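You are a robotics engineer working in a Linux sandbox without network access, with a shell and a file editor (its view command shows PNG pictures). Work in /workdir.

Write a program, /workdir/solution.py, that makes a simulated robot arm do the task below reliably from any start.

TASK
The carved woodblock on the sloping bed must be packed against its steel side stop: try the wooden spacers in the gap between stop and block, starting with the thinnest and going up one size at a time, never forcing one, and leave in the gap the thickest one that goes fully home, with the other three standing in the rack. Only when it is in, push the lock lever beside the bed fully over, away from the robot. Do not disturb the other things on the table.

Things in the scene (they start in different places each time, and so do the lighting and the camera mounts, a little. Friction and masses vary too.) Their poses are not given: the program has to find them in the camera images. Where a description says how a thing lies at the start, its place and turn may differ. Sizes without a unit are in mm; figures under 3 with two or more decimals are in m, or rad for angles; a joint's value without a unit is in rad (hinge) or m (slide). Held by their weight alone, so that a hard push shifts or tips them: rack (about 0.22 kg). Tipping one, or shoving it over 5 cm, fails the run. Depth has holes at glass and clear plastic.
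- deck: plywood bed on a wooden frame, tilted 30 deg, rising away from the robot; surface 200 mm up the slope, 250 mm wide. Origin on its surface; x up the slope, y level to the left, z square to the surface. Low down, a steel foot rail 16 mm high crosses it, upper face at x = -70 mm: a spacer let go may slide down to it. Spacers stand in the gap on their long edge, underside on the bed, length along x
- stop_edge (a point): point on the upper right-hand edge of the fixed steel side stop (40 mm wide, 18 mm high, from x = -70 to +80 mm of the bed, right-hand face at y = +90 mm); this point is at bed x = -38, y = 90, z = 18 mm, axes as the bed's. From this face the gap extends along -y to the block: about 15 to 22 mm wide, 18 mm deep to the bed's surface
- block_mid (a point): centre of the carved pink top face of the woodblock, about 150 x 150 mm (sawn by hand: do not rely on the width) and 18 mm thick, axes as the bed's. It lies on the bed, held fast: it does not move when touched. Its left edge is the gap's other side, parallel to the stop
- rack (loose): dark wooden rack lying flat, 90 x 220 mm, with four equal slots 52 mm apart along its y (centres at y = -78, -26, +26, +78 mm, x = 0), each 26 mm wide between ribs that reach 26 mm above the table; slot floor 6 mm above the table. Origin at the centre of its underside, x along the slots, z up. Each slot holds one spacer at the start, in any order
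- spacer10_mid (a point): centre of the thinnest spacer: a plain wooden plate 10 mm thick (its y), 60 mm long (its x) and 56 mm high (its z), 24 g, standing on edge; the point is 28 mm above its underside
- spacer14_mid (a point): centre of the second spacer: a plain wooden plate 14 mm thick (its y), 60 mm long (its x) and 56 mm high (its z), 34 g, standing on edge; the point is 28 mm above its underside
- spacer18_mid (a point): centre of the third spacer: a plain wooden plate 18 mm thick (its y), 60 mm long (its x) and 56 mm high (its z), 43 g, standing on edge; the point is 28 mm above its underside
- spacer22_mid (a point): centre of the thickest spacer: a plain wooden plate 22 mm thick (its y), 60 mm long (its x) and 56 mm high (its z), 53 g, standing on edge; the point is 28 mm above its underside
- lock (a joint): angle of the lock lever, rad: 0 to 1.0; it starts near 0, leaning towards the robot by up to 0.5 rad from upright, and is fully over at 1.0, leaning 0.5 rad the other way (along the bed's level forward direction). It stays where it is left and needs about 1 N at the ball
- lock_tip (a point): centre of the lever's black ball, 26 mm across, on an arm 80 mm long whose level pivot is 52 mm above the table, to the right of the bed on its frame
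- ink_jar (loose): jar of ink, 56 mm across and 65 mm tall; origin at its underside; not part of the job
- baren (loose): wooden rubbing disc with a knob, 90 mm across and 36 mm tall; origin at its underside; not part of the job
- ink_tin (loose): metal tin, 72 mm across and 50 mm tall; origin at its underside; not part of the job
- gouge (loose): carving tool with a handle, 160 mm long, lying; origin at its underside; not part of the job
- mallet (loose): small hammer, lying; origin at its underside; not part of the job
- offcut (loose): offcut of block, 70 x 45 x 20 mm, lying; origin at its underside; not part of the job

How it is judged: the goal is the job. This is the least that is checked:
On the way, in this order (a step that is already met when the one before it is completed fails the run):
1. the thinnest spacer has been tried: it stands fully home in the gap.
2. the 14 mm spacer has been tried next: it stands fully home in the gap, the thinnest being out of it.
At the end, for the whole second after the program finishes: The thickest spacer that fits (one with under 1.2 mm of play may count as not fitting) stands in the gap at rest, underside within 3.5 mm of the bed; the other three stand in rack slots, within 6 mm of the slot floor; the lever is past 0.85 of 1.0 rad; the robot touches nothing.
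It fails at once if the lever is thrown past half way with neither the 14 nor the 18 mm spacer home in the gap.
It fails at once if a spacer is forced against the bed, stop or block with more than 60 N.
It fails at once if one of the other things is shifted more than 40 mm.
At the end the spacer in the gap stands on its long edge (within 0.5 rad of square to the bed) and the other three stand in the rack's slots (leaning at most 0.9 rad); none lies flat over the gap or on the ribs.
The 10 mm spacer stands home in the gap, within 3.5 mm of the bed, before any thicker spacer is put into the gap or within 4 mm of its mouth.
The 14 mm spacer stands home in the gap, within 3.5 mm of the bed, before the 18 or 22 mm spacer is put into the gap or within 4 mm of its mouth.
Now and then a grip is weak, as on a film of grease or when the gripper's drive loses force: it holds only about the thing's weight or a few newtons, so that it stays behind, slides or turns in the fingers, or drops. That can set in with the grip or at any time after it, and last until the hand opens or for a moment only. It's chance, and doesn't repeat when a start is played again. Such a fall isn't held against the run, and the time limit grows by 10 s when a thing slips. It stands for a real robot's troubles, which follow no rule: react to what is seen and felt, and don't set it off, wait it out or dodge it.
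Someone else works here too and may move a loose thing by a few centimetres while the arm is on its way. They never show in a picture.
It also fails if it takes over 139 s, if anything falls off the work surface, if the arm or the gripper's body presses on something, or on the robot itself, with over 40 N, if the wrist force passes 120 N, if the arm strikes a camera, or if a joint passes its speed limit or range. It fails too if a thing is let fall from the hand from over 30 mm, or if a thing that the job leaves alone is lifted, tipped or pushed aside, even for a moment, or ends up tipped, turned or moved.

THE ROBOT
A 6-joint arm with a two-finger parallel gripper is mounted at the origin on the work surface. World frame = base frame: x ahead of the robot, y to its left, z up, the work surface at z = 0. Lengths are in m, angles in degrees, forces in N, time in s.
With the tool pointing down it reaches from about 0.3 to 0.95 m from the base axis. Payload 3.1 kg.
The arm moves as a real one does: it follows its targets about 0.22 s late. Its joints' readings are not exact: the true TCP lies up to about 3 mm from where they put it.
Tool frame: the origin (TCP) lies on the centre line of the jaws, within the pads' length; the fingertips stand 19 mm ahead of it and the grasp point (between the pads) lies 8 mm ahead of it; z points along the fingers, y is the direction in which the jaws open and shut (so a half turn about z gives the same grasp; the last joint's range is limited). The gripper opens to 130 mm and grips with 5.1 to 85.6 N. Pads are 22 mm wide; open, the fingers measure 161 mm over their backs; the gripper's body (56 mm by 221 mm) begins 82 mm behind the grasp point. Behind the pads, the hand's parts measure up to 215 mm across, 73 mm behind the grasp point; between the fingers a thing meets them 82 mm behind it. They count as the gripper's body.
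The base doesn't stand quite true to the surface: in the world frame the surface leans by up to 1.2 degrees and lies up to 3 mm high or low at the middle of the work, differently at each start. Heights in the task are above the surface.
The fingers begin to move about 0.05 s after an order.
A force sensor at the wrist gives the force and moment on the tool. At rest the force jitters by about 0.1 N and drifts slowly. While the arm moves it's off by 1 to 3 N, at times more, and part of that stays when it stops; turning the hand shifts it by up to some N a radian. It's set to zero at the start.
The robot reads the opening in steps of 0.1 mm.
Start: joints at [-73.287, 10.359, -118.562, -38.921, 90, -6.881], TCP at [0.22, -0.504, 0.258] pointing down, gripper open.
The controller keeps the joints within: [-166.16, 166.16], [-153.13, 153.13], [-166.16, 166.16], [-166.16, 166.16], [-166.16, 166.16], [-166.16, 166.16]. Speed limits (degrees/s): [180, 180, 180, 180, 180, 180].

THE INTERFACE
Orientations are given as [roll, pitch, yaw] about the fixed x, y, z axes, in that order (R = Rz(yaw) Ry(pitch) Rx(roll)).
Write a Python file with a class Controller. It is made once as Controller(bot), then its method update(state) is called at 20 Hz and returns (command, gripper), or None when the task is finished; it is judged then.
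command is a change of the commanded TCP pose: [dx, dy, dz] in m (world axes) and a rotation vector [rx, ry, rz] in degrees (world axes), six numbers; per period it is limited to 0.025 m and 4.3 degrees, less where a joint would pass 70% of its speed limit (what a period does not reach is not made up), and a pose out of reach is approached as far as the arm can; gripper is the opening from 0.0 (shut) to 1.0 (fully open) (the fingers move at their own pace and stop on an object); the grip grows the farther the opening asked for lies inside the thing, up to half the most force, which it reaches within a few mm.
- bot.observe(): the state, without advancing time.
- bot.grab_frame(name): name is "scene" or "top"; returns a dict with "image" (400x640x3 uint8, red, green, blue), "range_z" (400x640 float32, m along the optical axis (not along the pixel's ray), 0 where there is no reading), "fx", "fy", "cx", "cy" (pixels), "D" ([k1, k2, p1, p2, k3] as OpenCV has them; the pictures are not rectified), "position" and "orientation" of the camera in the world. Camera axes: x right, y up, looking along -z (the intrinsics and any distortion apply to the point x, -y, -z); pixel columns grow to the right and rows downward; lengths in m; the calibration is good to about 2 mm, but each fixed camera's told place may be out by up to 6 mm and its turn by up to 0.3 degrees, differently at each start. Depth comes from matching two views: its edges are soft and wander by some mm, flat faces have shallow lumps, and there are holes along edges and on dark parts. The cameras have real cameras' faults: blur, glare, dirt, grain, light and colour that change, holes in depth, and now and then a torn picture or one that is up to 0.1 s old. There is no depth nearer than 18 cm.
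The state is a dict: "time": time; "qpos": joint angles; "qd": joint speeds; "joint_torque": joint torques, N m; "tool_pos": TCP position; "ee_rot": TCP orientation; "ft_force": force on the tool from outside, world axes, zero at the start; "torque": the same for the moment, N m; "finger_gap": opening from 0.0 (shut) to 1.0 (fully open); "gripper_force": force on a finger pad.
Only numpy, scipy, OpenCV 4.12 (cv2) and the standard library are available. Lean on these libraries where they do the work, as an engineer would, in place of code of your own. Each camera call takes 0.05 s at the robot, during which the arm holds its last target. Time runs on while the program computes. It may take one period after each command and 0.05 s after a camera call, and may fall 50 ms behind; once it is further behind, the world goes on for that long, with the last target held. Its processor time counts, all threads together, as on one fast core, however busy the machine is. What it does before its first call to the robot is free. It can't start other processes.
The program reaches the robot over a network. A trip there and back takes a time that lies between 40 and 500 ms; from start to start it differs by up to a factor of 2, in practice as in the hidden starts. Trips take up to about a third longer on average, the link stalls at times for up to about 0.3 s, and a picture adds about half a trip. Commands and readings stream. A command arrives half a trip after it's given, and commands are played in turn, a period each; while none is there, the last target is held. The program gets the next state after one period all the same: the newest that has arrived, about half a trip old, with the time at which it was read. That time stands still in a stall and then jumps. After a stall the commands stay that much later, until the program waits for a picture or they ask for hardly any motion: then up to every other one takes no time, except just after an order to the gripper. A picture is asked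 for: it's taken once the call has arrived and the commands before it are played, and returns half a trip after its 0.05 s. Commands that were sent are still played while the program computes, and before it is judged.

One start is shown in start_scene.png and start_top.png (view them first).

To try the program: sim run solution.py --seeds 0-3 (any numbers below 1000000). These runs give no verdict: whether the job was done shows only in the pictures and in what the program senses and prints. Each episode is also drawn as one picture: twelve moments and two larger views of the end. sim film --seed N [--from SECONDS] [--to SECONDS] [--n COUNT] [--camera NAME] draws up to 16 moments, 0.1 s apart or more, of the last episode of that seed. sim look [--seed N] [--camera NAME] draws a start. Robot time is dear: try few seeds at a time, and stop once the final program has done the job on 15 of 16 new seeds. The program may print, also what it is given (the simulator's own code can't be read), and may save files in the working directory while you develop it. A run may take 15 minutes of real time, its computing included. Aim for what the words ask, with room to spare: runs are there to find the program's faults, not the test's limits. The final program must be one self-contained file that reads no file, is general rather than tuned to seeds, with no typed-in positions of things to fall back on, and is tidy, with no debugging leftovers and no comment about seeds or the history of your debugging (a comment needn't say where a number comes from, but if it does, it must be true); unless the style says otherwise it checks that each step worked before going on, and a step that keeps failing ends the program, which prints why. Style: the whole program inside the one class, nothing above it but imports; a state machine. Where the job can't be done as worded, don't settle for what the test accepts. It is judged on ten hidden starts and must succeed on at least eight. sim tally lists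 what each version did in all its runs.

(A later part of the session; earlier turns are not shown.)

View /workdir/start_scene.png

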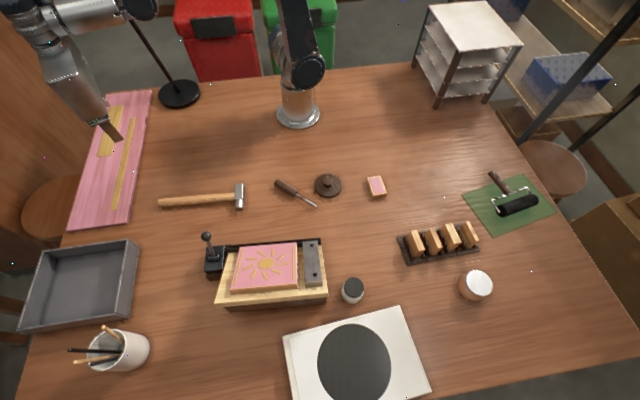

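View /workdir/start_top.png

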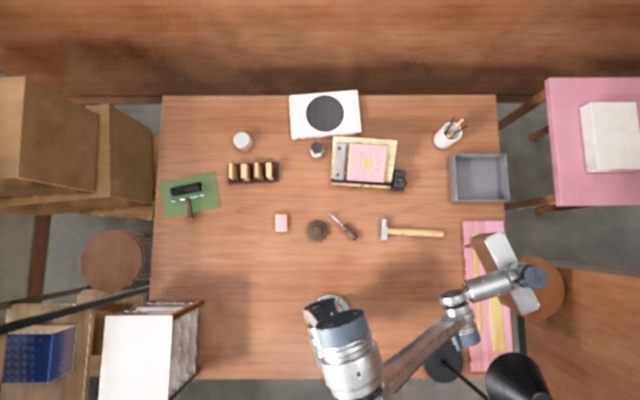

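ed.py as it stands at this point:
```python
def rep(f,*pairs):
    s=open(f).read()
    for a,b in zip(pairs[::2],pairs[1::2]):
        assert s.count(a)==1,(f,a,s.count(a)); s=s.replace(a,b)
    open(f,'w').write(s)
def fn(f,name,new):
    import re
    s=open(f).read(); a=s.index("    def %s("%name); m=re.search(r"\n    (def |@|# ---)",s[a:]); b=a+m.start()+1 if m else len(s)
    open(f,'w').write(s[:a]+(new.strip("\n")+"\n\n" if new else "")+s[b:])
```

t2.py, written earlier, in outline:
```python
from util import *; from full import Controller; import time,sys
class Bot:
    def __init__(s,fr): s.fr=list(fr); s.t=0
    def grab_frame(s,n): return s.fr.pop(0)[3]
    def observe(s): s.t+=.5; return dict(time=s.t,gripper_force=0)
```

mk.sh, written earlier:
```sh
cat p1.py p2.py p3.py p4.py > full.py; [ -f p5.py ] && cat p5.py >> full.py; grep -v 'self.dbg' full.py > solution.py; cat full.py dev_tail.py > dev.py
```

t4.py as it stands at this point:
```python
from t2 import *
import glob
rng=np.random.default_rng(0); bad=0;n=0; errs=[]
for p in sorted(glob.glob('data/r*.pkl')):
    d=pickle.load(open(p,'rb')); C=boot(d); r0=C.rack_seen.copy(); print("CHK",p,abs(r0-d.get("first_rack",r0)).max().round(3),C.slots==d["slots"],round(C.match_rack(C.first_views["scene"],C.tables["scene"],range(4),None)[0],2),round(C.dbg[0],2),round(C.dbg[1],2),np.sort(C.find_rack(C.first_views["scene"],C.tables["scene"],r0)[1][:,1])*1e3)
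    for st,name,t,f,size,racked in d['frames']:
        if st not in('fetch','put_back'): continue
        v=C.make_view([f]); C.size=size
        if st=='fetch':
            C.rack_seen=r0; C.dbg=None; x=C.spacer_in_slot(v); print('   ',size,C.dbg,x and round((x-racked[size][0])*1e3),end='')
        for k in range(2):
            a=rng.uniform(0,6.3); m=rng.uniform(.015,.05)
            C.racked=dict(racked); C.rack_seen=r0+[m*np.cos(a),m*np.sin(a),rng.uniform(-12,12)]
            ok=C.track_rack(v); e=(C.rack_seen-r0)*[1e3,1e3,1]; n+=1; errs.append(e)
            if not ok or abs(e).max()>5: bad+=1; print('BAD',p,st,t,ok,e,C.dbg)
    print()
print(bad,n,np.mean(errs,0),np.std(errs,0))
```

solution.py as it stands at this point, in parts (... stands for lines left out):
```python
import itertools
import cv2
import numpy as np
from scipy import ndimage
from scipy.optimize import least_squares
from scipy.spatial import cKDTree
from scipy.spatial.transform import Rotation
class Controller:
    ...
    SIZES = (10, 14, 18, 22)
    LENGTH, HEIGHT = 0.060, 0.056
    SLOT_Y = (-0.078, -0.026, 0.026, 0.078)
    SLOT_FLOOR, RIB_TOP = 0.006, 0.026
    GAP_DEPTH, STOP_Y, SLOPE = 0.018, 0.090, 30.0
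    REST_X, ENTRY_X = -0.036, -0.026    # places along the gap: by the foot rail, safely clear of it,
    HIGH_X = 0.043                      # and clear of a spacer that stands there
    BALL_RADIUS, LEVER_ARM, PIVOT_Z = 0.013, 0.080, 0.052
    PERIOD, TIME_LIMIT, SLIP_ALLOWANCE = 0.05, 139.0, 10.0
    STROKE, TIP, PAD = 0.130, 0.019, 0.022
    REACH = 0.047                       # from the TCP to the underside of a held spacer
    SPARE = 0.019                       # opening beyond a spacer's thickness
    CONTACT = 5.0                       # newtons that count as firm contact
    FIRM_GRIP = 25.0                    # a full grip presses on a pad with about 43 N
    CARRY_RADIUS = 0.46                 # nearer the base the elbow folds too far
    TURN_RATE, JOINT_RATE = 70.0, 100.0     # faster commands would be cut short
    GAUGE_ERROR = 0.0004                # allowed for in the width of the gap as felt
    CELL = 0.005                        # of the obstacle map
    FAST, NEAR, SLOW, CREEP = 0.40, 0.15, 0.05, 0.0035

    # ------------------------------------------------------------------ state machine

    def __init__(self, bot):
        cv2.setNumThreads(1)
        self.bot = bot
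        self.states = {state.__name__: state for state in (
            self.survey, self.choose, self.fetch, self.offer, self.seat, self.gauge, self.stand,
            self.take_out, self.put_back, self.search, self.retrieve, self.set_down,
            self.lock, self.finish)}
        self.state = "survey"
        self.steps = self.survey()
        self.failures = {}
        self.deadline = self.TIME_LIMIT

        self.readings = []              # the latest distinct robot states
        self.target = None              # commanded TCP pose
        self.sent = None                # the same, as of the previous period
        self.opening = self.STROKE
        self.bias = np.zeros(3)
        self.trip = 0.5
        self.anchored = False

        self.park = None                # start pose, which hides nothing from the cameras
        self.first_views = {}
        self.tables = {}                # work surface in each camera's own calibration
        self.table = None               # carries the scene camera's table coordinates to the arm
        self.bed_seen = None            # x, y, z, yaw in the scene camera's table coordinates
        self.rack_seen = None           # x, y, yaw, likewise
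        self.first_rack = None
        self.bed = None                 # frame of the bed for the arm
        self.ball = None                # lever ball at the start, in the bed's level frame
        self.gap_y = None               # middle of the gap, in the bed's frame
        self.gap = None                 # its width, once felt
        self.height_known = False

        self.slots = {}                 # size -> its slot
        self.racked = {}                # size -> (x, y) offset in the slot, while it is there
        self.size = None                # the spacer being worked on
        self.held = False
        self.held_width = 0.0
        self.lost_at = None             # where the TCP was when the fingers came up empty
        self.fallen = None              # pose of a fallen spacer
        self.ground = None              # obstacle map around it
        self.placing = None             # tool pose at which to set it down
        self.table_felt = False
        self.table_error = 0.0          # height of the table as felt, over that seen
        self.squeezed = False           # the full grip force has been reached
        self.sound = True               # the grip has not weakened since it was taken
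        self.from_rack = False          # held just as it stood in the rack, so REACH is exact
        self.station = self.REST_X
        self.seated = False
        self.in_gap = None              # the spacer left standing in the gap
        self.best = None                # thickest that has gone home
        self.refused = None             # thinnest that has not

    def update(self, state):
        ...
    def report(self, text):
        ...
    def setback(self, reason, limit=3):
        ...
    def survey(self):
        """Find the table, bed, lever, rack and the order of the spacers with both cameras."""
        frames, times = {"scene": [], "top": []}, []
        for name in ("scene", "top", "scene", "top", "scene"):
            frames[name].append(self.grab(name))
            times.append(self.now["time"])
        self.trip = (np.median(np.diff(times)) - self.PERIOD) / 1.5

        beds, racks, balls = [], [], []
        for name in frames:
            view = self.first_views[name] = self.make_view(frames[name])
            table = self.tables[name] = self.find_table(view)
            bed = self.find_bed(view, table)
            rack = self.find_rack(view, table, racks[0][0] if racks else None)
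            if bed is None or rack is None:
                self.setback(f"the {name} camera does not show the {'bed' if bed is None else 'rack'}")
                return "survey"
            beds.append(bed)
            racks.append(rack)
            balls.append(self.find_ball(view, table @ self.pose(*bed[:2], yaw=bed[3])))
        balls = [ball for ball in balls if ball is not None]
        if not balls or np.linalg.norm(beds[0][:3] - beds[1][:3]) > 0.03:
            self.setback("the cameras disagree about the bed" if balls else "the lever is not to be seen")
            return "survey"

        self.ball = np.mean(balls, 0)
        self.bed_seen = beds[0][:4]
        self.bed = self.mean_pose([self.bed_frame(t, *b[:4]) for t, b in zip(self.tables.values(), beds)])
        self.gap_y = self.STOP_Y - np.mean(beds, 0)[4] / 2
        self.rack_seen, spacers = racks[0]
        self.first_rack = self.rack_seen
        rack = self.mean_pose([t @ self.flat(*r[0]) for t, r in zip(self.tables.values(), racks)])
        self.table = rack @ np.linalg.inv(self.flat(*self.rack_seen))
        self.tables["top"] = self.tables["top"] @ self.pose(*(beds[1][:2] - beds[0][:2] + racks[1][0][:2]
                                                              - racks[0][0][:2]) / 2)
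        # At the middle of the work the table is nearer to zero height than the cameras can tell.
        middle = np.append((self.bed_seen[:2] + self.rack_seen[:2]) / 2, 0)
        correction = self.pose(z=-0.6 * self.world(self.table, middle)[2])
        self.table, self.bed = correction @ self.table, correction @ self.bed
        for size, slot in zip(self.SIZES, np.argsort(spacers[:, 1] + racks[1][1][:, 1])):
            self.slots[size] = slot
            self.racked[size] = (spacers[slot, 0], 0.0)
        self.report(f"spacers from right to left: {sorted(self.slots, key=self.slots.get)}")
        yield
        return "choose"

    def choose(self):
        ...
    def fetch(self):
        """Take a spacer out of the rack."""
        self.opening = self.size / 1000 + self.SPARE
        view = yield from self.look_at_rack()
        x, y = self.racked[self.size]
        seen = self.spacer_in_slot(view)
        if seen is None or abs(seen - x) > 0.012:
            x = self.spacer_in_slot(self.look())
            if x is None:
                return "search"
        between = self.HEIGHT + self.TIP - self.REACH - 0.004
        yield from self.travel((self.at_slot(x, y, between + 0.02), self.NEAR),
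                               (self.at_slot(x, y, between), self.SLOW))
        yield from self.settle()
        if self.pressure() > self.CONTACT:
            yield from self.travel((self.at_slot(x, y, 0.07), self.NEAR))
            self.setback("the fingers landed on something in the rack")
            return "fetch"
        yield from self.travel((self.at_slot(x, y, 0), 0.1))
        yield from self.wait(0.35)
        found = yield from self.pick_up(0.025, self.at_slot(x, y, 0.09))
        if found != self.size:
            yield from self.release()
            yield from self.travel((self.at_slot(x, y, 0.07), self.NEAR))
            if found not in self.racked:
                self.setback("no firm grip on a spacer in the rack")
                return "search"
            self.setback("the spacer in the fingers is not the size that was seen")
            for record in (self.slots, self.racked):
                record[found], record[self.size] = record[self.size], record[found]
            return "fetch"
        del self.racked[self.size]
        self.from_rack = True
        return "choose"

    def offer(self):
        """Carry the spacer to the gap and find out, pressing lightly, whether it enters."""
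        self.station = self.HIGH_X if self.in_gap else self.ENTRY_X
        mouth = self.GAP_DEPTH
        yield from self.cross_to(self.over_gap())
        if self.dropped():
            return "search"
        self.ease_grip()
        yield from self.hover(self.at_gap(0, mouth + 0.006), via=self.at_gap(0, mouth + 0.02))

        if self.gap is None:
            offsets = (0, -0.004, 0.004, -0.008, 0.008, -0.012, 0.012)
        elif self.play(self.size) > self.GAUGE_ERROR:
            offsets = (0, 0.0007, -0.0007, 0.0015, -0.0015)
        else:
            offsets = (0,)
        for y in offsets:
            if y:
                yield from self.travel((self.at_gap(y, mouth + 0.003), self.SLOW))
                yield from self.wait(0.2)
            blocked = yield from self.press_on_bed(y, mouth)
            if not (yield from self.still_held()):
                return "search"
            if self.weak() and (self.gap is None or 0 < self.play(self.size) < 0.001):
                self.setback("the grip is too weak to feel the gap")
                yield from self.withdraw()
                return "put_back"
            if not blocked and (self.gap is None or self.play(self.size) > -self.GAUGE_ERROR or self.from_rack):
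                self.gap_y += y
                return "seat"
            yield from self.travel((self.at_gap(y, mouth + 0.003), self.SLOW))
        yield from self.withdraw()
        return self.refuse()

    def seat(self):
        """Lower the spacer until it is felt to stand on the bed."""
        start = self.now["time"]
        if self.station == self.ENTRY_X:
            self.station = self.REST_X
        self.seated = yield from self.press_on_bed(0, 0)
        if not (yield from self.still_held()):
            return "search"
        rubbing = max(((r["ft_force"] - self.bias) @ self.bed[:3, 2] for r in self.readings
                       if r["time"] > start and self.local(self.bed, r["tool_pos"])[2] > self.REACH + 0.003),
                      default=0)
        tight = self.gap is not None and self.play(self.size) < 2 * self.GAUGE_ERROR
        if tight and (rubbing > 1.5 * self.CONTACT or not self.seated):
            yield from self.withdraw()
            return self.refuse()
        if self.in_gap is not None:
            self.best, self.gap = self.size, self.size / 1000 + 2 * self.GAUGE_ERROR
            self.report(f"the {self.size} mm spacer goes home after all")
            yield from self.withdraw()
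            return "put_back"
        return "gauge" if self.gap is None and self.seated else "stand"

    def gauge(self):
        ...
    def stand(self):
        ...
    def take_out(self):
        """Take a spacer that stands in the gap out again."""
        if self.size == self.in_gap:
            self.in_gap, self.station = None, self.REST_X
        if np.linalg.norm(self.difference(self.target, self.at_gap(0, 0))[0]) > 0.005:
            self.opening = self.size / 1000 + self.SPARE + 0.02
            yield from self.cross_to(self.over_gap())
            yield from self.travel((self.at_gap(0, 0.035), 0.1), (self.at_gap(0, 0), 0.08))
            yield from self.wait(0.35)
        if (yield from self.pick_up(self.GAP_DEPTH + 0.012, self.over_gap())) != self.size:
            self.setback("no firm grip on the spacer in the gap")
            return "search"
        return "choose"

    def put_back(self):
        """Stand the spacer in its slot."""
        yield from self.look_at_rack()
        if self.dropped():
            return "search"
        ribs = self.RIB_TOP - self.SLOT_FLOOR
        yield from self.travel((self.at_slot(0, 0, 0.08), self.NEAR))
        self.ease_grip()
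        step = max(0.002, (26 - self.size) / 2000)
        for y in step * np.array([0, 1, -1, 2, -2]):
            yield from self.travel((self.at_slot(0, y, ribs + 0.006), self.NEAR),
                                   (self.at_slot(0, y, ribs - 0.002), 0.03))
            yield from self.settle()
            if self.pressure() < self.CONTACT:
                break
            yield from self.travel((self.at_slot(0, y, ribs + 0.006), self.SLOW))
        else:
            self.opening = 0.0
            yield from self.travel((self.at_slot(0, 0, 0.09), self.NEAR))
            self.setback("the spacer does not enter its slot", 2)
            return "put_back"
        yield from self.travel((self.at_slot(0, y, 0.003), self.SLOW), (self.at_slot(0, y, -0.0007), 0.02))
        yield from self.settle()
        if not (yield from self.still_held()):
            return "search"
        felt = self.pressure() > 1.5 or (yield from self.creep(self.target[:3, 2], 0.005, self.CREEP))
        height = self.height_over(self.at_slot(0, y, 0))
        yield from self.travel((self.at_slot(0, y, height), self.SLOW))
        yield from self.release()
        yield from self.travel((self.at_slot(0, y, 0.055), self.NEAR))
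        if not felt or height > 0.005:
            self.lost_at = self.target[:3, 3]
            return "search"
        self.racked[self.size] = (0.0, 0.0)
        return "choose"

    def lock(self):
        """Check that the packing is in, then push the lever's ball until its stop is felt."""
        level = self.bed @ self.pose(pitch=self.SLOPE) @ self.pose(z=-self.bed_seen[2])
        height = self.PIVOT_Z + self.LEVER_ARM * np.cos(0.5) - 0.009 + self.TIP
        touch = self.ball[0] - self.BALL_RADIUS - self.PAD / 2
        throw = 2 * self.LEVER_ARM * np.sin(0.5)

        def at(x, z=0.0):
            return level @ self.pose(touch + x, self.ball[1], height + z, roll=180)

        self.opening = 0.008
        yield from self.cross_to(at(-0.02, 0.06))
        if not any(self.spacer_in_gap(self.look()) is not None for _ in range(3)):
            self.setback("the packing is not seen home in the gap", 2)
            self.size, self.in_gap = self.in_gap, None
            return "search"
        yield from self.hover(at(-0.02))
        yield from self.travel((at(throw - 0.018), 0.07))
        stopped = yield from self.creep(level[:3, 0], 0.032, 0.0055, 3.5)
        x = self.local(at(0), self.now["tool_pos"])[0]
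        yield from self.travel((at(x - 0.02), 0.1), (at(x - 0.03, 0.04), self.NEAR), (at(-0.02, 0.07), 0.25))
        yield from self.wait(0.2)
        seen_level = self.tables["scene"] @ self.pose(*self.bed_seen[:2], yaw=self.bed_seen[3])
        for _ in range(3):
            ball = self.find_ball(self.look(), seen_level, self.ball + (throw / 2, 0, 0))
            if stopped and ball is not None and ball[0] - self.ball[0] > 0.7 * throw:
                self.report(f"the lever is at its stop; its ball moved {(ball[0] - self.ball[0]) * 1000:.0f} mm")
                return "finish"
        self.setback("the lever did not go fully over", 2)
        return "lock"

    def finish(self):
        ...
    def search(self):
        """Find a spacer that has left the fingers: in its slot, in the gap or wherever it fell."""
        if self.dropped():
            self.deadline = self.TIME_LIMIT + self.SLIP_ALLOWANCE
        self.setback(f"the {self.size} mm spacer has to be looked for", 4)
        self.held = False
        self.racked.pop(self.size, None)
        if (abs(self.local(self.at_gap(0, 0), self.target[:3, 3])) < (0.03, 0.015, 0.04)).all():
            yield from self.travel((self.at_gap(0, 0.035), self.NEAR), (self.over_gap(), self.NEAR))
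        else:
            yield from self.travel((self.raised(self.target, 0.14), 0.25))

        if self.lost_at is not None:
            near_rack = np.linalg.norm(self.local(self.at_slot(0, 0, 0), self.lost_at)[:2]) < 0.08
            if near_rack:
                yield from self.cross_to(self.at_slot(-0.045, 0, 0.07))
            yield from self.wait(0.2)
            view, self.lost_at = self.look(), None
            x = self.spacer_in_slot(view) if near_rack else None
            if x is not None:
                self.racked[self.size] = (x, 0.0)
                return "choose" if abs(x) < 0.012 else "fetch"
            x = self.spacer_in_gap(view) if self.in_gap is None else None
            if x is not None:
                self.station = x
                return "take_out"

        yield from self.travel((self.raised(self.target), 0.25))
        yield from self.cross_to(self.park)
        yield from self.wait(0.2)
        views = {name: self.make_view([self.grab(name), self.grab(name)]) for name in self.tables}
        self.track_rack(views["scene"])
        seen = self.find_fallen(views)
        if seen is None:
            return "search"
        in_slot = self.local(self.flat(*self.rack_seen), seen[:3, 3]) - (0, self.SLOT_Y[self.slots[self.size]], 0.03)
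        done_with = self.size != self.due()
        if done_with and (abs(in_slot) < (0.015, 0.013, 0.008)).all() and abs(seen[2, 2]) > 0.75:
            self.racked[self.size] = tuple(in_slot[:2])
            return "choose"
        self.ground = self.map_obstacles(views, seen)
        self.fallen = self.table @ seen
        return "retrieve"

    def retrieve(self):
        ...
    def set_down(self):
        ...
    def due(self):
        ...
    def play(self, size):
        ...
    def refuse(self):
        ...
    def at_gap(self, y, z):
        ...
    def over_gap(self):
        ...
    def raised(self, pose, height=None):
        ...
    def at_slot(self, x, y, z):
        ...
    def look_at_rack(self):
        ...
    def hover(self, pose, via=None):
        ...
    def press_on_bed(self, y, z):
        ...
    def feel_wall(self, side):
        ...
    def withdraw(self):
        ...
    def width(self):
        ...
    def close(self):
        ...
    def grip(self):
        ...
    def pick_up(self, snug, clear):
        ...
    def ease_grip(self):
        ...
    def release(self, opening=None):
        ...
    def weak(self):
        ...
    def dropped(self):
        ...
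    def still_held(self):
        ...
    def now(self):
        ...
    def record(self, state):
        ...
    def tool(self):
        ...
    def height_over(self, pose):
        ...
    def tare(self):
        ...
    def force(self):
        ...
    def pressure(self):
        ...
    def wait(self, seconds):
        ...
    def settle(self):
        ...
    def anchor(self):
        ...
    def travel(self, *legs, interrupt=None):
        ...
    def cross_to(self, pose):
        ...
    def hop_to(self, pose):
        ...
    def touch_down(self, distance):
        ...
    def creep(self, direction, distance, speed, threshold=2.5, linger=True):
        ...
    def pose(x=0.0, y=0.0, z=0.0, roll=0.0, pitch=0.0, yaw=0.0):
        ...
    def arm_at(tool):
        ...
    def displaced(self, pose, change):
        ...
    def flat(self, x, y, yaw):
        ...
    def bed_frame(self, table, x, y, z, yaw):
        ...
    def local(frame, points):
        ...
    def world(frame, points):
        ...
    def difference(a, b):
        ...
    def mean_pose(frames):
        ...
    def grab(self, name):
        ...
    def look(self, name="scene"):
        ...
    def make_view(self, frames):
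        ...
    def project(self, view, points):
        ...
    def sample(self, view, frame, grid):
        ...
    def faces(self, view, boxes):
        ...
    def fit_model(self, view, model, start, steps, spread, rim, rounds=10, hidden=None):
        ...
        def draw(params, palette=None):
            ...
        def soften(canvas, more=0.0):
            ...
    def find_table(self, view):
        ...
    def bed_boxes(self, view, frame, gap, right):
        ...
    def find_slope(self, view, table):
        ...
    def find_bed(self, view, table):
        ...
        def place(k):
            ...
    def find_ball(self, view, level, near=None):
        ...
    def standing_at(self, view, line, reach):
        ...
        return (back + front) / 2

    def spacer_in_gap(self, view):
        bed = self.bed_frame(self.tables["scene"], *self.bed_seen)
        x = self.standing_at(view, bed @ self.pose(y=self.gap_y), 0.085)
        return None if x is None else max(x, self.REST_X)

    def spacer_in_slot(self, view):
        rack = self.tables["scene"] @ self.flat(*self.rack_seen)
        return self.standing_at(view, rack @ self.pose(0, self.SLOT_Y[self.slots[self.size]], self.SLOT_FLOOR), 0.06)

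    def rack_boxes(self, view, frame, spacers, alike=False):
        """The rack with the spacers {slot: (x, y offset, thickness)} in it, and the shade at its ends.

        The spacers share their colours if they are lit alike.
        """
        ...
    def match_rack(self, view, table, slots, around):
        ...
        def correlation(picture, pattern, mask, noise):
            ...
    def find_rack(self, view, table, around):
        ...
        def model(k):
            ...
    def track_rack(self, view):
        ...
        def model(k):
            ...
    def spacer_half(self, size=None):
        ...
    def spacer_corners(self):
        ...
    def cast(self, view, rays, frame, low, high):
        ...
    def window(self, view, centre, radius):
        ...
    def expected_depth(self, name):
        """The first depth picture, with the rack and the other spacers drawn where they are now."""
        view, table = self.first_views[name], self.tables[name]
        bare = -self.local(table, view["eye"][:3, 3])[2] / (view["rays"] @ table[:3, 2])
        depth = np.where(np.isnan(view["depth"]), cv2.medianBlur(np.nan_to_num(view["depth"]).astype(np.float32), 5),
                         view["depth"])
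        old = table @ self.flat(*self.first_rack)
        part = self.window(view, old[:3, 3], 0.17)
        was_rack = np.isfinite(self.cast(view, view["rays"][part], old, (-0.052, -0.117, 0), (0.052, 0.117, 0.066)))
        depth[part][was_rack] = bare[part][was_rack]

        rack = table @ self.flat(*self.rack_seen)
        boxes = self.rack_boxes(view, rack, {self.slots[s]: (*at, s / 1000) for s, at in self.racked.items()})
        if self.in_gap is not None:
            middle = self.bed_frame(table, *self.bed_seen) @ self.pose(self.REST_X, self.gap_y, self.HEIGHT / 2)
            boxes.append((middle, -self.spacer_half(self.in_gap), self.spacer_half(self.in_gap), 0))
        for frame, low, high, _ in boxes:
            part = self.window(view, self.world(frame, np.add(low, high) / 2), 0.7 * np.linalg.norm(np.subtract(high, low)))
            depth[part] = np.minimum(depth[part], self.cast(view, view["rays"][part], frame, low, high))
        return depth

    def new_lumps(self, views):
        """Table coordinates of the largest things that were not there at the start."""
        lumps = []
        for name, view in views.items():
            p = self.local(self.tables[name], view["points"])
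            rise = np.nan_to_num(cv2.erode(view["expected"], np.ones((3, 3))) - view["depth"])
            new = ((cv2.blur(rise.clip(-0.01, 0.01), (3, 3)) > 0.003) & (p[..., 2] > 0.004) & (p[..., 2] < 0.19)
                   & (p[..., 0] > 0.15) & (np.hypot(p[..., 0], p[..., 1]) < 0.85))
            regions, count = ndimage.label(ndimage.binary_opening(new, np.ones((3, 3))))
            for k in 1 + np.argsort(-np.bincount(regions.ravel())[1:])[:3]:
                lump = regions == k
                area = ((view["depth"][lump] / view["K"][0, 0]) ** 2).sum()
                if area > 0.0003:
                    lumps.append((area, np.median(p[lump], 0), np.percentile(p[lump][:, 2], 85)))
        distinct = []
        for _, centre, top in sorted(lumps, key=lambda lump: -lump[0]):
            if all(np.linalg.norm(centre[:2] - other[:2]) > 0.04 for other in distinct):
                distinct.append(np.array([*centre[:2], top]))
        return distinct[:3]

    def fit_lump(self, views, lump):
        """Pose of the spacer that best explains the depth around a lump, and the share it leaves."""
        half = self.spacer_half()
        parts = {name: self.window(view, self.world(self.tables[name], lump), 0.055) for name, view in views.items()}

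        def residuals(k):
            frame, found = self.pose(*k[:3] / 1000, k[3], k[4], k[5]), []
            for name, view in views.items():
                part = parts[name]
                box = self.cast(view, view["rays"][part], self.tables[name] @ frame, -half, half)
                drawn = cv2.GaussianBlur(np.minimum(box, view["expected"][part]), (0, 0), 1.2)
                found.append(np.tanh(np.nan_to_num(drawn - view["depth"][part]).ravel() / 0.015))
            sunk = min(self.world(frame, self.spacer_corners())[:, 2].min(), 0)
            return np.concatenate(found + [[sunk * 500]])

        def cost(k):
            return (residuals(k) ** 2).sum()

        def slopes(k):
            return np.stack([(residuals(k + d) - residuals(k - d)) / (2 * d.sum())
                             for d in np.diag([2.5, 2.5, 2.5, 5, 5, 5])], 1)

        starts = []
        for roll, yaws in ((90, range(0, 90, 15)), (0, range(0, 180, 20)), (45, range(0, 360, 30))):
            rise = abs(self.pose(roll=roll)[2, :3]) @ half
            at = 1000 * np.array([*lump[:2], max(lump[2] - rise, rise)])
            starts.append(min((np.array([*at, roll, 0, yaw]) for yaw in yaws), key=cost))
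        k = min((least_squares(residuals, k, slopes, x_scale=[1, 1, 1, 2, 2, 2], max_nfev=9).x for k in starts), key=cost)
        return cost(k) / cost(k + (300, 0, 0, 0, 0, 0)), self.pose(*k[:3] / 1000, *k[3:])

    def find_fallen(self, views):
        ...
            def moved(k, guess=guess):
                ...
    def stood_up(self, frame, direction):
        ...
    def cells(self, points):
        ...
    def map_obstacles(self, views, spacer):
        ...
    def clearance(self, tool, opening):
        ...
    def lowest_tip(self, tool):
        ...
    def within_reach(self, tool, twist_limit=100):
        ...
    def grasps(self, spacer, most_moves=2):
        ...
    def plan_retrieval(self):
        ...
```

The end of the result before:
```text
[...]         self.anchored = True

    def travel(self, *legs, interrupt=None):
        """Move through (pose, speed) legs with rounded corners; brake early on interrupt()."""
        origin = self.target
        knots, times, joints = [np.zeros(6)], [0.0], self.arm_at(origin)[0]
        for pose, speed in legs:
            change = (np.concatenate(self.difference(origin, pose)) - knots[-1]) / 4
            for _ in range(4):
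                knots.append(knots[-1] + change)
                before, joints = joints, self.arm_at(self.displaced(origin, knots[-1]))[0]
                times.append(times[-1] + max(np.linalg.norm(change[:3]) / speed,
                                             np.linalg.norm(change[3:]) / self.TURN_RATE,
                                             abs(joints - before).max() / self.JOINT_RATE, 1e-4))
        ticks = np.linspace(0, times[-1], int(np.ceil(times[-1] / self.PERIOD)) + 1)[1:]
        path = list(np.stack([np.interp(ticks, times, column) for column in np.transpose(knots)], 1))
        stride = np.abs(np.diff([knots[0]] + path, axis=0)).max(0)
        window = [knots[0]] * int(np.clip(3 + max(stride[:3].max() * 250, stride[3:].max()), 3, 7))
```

```bash
cd /workdir; python3 - <<'E'
from ed import *
rep('p1.py',"""        yield from self.cross_to(self.over_gap())
        if self.dropped():
            return "search"
""","""        yield from self.cross_to(self.over_gap())
        if not self.sound:
            yield from self.settle()
        if self.dropped():
            return "search"
""","""via=self.at_gap(0, mouth + 0.02))
""","""via=self.at_gap(0, mouth + 0.02))
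        if not (yield from self.still_held()):
            return "search"
""","self.hover(self.at_gap(0, mouth + 0.006)","self.hover(self.at_gap(0, mouth + 0.008)",
"""            if self.pressure() < self.CONTACT:
                break
""","""            # A spacer that has slid down in the fingers meets the floor early; it is checked by eye.
            if self.pressure() < self.CONTACT or not self.sound:
                break
""","""        yield from self.travel((self.at_slot(0, y, 0.003), self.SLOW), (""","""        if not (yield from self.still_held()):
            return "search"
        yield from self.travel((self.at_slot(0, y, 0.003), self.SLOW), (""",
"if not felt or height > 0.005:","if not (felt and self.sound) or height > 0.005:",
"        if seen is None or abs(seen - x) > 0.012:","        if self.size not in self.confirmed and (seen is None or abs(seen - x) > 0.012):",
"        del self.racked[self.size]\n","        del self.racked[self.size]\n        self.confirmed.discard(self.size)\n",
"        self.size = None    ","        self.confirmed = set()          # sizes that a full search has found in their slots\n        self.size = None    ",
"""        if not any(self.spacer_in_gap(self.look()) is not None for _ in range(3)):
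            self.setback("the packing is not seen home in the gap", 2)
            self.size, self.in_gap = self.in_gap, None
            return "search"
""","""        missing = self.misplaced(self.look()) and self.misplaced(self.look())
        if missing:
            self.setback(f"the {missing} mm spacer is not seen in its place", 2)
            self.size, self.in_gap = missing, None if missing == self.in_gap else self.in_gap
            return "search"
""","Check that the packing is in, then","Check that all spacers are in place, then",
"""            if bed is None or rack is None:
                self.setback(f"the {name} camera does not show the {'bed' if bed is None else 'rack'}")
                return "survey"
""","""            if beds:        # the blurrier top camera only refines what the scene camera has found
                bed, rack = beds[0] if bed is None else bed, rack or racks[0]
            if bed is None or rack is None:
                self.setback(f"the {'bed' if bed is None else 'rack'} is not to be seen")
                return "survey"
""",
"""        self.tables["top"] = self.tables["top"] @ self.pose(*(beds[1][:2] - beds[0][:2] + racks[1][0][:2]
                                                              - racks[0][0][:2]) / 2)
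""","""        top_shift = (beds[1][:2] - self.bed_seen[:2] + racks[1][0][:2] - self.rack_seen[:2]) / 2
        self.tables["top"] = self.tables["top"] @ self.pose(*top_shift)
""",
"    TURN_RATE, JOINT_RATE = 70.0, 100.0     # faster commands would be cut short","    TURN_RATE, JOINT_RATE = 70, 100     # degrees per second; faster commands would be cut short",
"0.05, 0.0035","0.05, 0.0035      # speeds",
"        self.bias = np.zeros(3)\n        self.trip = 0.5\n","        self.bias = np.zeros(3)         # force reading with nothing touched\n        self.trip = 0.5                 # network round trip\n")
rep('p2.py',"""        done_with = self.size != self.due()
        if done_with and (abs(in_slot) < (0.015, 0.013, 0.008)).all() and abs(seen[2, 2]) > 0.75:
            self.racked[self.size] = tuple(in_slot[:2])
""","""        upright = abs(seen[2, 2]) > (0.97 if self.size == self.due() else 0.75)
        if upright and (abs(in_slot) < (0.015, 0.013, 0.01)).all():
            self.racked[self.size] = tuple(in_slot[:2])
            self.confirmed.add(self.size)
""","has to be looked for\", 4)","has to be looked for\", 6)")
rep('p5.py',"""            part = self.window(view, self.world(frame, np.add(low, high) / 2), 0.7 * np.linalg.norm(np.subtract(high, low)))
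""","""            diagonal = np.linalg.norm(np.subtract(high, low))
            part = self.window(view, self.world(frame, np.add(low, high) / 2), 0.7 * diagonal)
""","""        k = min((least_squares(residuals, k, slopes, x_scale=[1, 1, 1, 2, 2, 2], max_nfev=9).x for k in starts), key=cost)
""","""        fits = [least_squares(residuals, k, slopes, x_scale=[1, 1, 1, 2, 2, 2], max_nfev=9).x for k in starts]
        k = min(fits, key=cost)
""","regions, count = ndimage.label(ndimage.binary_opening(new","regions, _ = ndimage.label(ndimage.binary_opening(new")
rep('p4.py',"""    def spacer_in_slot(self, view):
        rack = self.tables["scene"] @ self.flat(*self.rack_seen)
        return self.standing_at(view, rack @ self.pose(0, self.SLOT_Y[self.slots[self.size]], self.SLOT_FLOOR), 0.06)
""",'''    def spacer_in_slot(self, view, size=None):
        rack = self.tables["scene"] @ self.flat(*self.rack_seen)
        slot = self.pose(0, self.SLOT_Y[self.slots[size or self.size]], self.SLOT_FLOOR)
        return self.standing_at(view, rack @ slot, 0.06)

    def misplaced(self, view):
        """A spacer that is not seen standing where it was left, or None."""
        if self.spacer_in_gap(view) is None:
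            return self.in_gap
        self.track_rack(view)
        return next((size for size in self.racked
                     if size not in self.confirmed and self.spacer_in_slot(view, size) is None), None)
''')
E
sh mk.sh; awk 'length>120{print FILENAME": "FNR}' solution.py; grep -n -i 'dbg\|seed' solution.py; python3 - <<'E' | grep -v right
from t2 import *
import glob
for p in sorted(glob.glob('data/r*.pkl')):
    d=pickle.load(open(p,'rb')); F=[f for f in d['frames'] if f[0]=='lock']
    if not F: continue
    C=boot(d); C.size=F[0][4]; C.racked=F[0][5]; C.in_gap=d['in_gap']; print([C.misplaced(C.make_view([f[3]])) for f in F])
E
```

```text
1149:            seeds = p[(p[:, 1] > -0.2) & (p[:, 0] < 0.04)]
1151:            seeds = p[(abs(p[:, :2] - near[:2]) < (0.06, 0.015)).all(1)]
1152:        if len(seeds) < 6:
1155:        centre = seeds[np.argmax(tree.query_ball_point(seeds, self.BALL_RADIUS, return_length=True))]
[None, None]
[None, None]
[None, None]
[None, None]
[None, None]
[None, None]
[None, None]
[None, None]
[None, None]
[None, None]
[None, None]
[None, None]
[None, None]
[None, None]
```

```bash
cd /workdir; sed -i 's/\bseeds\b/likely/g' p4.py; sh mk.sh; md5sum solution.py; sim run solution.py --seeds 100-107
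```

```text
71baef087431204982b9321af6a5c656  solution.py
seed 100: ran (103.32 s, 3.1 s of it while the program computed)
  peaks (forces smoothed over 0.04 s; joint_speed as a share of its limit): {'wrist_N': 18.39, 'joint_speed': 0.54}
  printed:
       2.2 s  spacers from right to left: [18, 22, 10, 14]
      27.9 s  the gap is 17.9 mm wide, +4.1 mm and +0.33 deg from where it was seen
      29.7 s  the 10 mm spacer goes home
      49.6 s  the 14 mm spacer goes home
      64.5 s  the grip weakened: setting the spacer down again
      73.4 s  the 18 mm spacer does not go in
      91.5 s  the 14 mm spacer goes home
     101.3 s  the lever is at its stop; its ball moved 71 mm
     101.7 s  done: the block is packed with the 14 mm spacer and locked
seed 101: ran (104.82 s, 2.66 s of it while the program computed)
  peaks (forces smoothed over 0.04 s; joint_speed as a share of its limit): {'wrist_N': 21.59, 'joint_speed': 0.54}
  printed:
       2.8 s  spacers from right to left: [14, 18, 10, 22]
      28.5 s  the gap is 15.9 mm wide, -0.8 mm and +0.04 deg from where it was seen
      30.6 s  the 10 mm spacer goes home
      33.1 s  the grip weakened: setting the spacer down again
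      44.7 s  the 10 mm spacer has to be looked for
      63.3 s  the grip weakened: setting the spacer down again
      74.1 s  the 14 mm spacer goes home
      85.6 s  the 18 mm spacer does not go in
     102.7 s  the lever is at its stop; its ball moved 72 mm
     103.1 s  done: the block is packed with the 14 mm spacer and locked
seed 102: ran (109.17 s, 2.96 s of it while the program computed)
  peaks (forces smoothed over 0.04 s; joint_speed as a share of its limit): {'wrist_N': 17.62, 'joint_speed': 0.55}
  printed:
       1.9 s  spacers from right to left: [18, 22, 14, 10]
      12.6 s  the grip weakened: setting the spacer down again
      30.5 s  the spacer gave way in the fingers: taking hold again
      39.6 s  the gap is 19.2 mm wide, -1.1 mm and +0.27 deg from where it was seen
      41.3 s  the 10 mm spacer goes home
      59.9 s  the 14 mm spacer goes home
      78.3 s  the 18 mm spacer goes home
      89.0 s  the 22 mm spacer does not go in
      95.2 s  the 22 mm spacer has to be looked for
     107.3 s  the lever is at its stop; its ball moved 72 mm
     107.6 s  done: the block is packed with the 18 mm spacer and locked
seed 103: stopped at 139.01 s: out of time (139.01 s, 4.2 s of it while the program computed)
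  peaks (forces smoothed over 0.04 s; joint_speed as a share of its limit): {'wrist_N': 16.95, 'joint_speed': 0.5}
  printed:
       2.5 s  spacers from right to left: [22, 14, 18, 10]
      30.1 s  the gap is 20.5 mm wide, -2.2 mm and -0.07 deg from where it was seen
      32.2 s  the 10 mm spacer goes home
      53.5 s  the 14 mm spacer goes home
      56.1 s  the grip weakened: setting the spacer down again
      79.6 s  the 18 mm spacer goes home
      92.0 s  the 22 mm spacer does not go in
     101.8 s  the 14 mm spacer is not seen in its place
     101.8 s  the 14 mm spacer has to be looked for
     115.9 s  the fallen spacer needs another grip
seed 104: ran (99.87 s, 2.79 s of it while the program computed)
  peaks (forces smoothed over 0.04 s; joint_speed as a share of its limit): {'wrist_N': 16.7, 'joint_speed': 0.53}
  printed:
       2.0 s  spacers from right to left: [10, 18, 22, 14]
      28.3 s  the gap is 19.7 mm wide, -0.9 mm and +0.12 deg from where it was seen
      30.2 s  the 10 mm spacer goes home
      49.5 s  the 14 mm spacer goes home
      68.6 s  the 18 mm spacer goes home
      80.2 s  the 22 mm spacer does not go in
      98.0 s  the lever is at its stop; its ball moved 75 mm
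      98.3 s  done: the block is packed with the 18 mm spacer and locked
seed 105: stopped at 149.01 s: out of time (149.01 s, 2.79 s of it while the program computed)
  peaks (forces smoothed over 0.04 s; joint_speed as a share of its limit): {'wrist_N': 92.72, 'joint_speed': 0.53}
  printed:
       3.3 s  spacers from right to left: [10, 18, 22, 14]
      30.4 s  the sides of the gap could not be felt
      41.8 s  the 10 mm spacer has to be looked for
      81.2 s  the gap is 20.3 mm wide, -2.6 mm and +0.09 deg from where it was seen
      84.0 s  the 10 mm spacer goes home
      96.0 s  the 10 mm spacer has to be looked for
     118.9 s  the 14 mm spacer goes home
     131.2 s  the 14 mm spacer has to be looked for
     148.8 s  the 18 mm spacer goes home
seed 106: ran (107.59 s, 2.88 s of it while the program computed)
  peaks (forces smoothed over 0.04 s; joint_speed as a share of its limit): {'wrist_N': 19.95, 'joint_speed': 0.52}
  printed:
       1.9 s  spacers from right to left: [18, 14, 22, 10]
      27.9 s  the gap is 18.0 mm wide, +3.2 mm and +0.27 deg from where it was seen
      29.8 s  the 10 mm spacer goes home
      31.9 s  the grip weakened: setting the spacer down again
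      53.6 s  the 14 mm spacer goes home
      70.6 s  the 18 mm spacer does not go in
      83.0 s  the 14 mm spacer has to be looked for
      94.5 s  the 14 mm spacer goes home
     105.7 s  the lever is at its stop; its ball moved 74 mm
     106.0 s  done: the block is packed with the 14 mm spacer and locked
seed 107: ran (107.54 s, 2.58 s of it while the program computed)
  peaks (forces smoothed over 0.04 s; joint_speed as a share of its limit): {'wrist_N': 17.63, 'joint_speed': 0.55}
  printed:
       2.2 s  spacers from right to left: [14, 22, 10, 18]
      27.5 s  the gap is 18.7 mm wide, +4.9 mm and +0.11 deg from where it was seen
      30.5 s  the 10 mm spacer goes home
      52.6 s  the 14 mm spacer goes home
      72.8 s  the 18 mm spacer goes home
      80.6 s  the grip weakened: setting the spacer down again
      89.6 s  the 22 mm spacer does not go in
     105.6 s  the lever is at its stop; its ball moved 69 mm
     106.0 s  done: the block is packed with the 18 mm spacer and locked
seed 100 drawn, picture: /workdir/pics/film_45_100.png
seed 101 drawn, picture: /workdir/pics/film_45_101.png
seed 102 drawn, picture: /workdir/pics/film_45_102.png
seed 103 drawn, picture: /workdir/pics/film_45_103.png
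seed 104 drawn, picture: /workdir/pics/film_45_104.png
seed 105 drawn, picture: /workdir/pics/film_45_105.png
seed 106 drawn, picture: /workdir/pics/film_45_106.png
seed 107 drawn, picture: /workdir/pics/film_45_107.png
8 run
```

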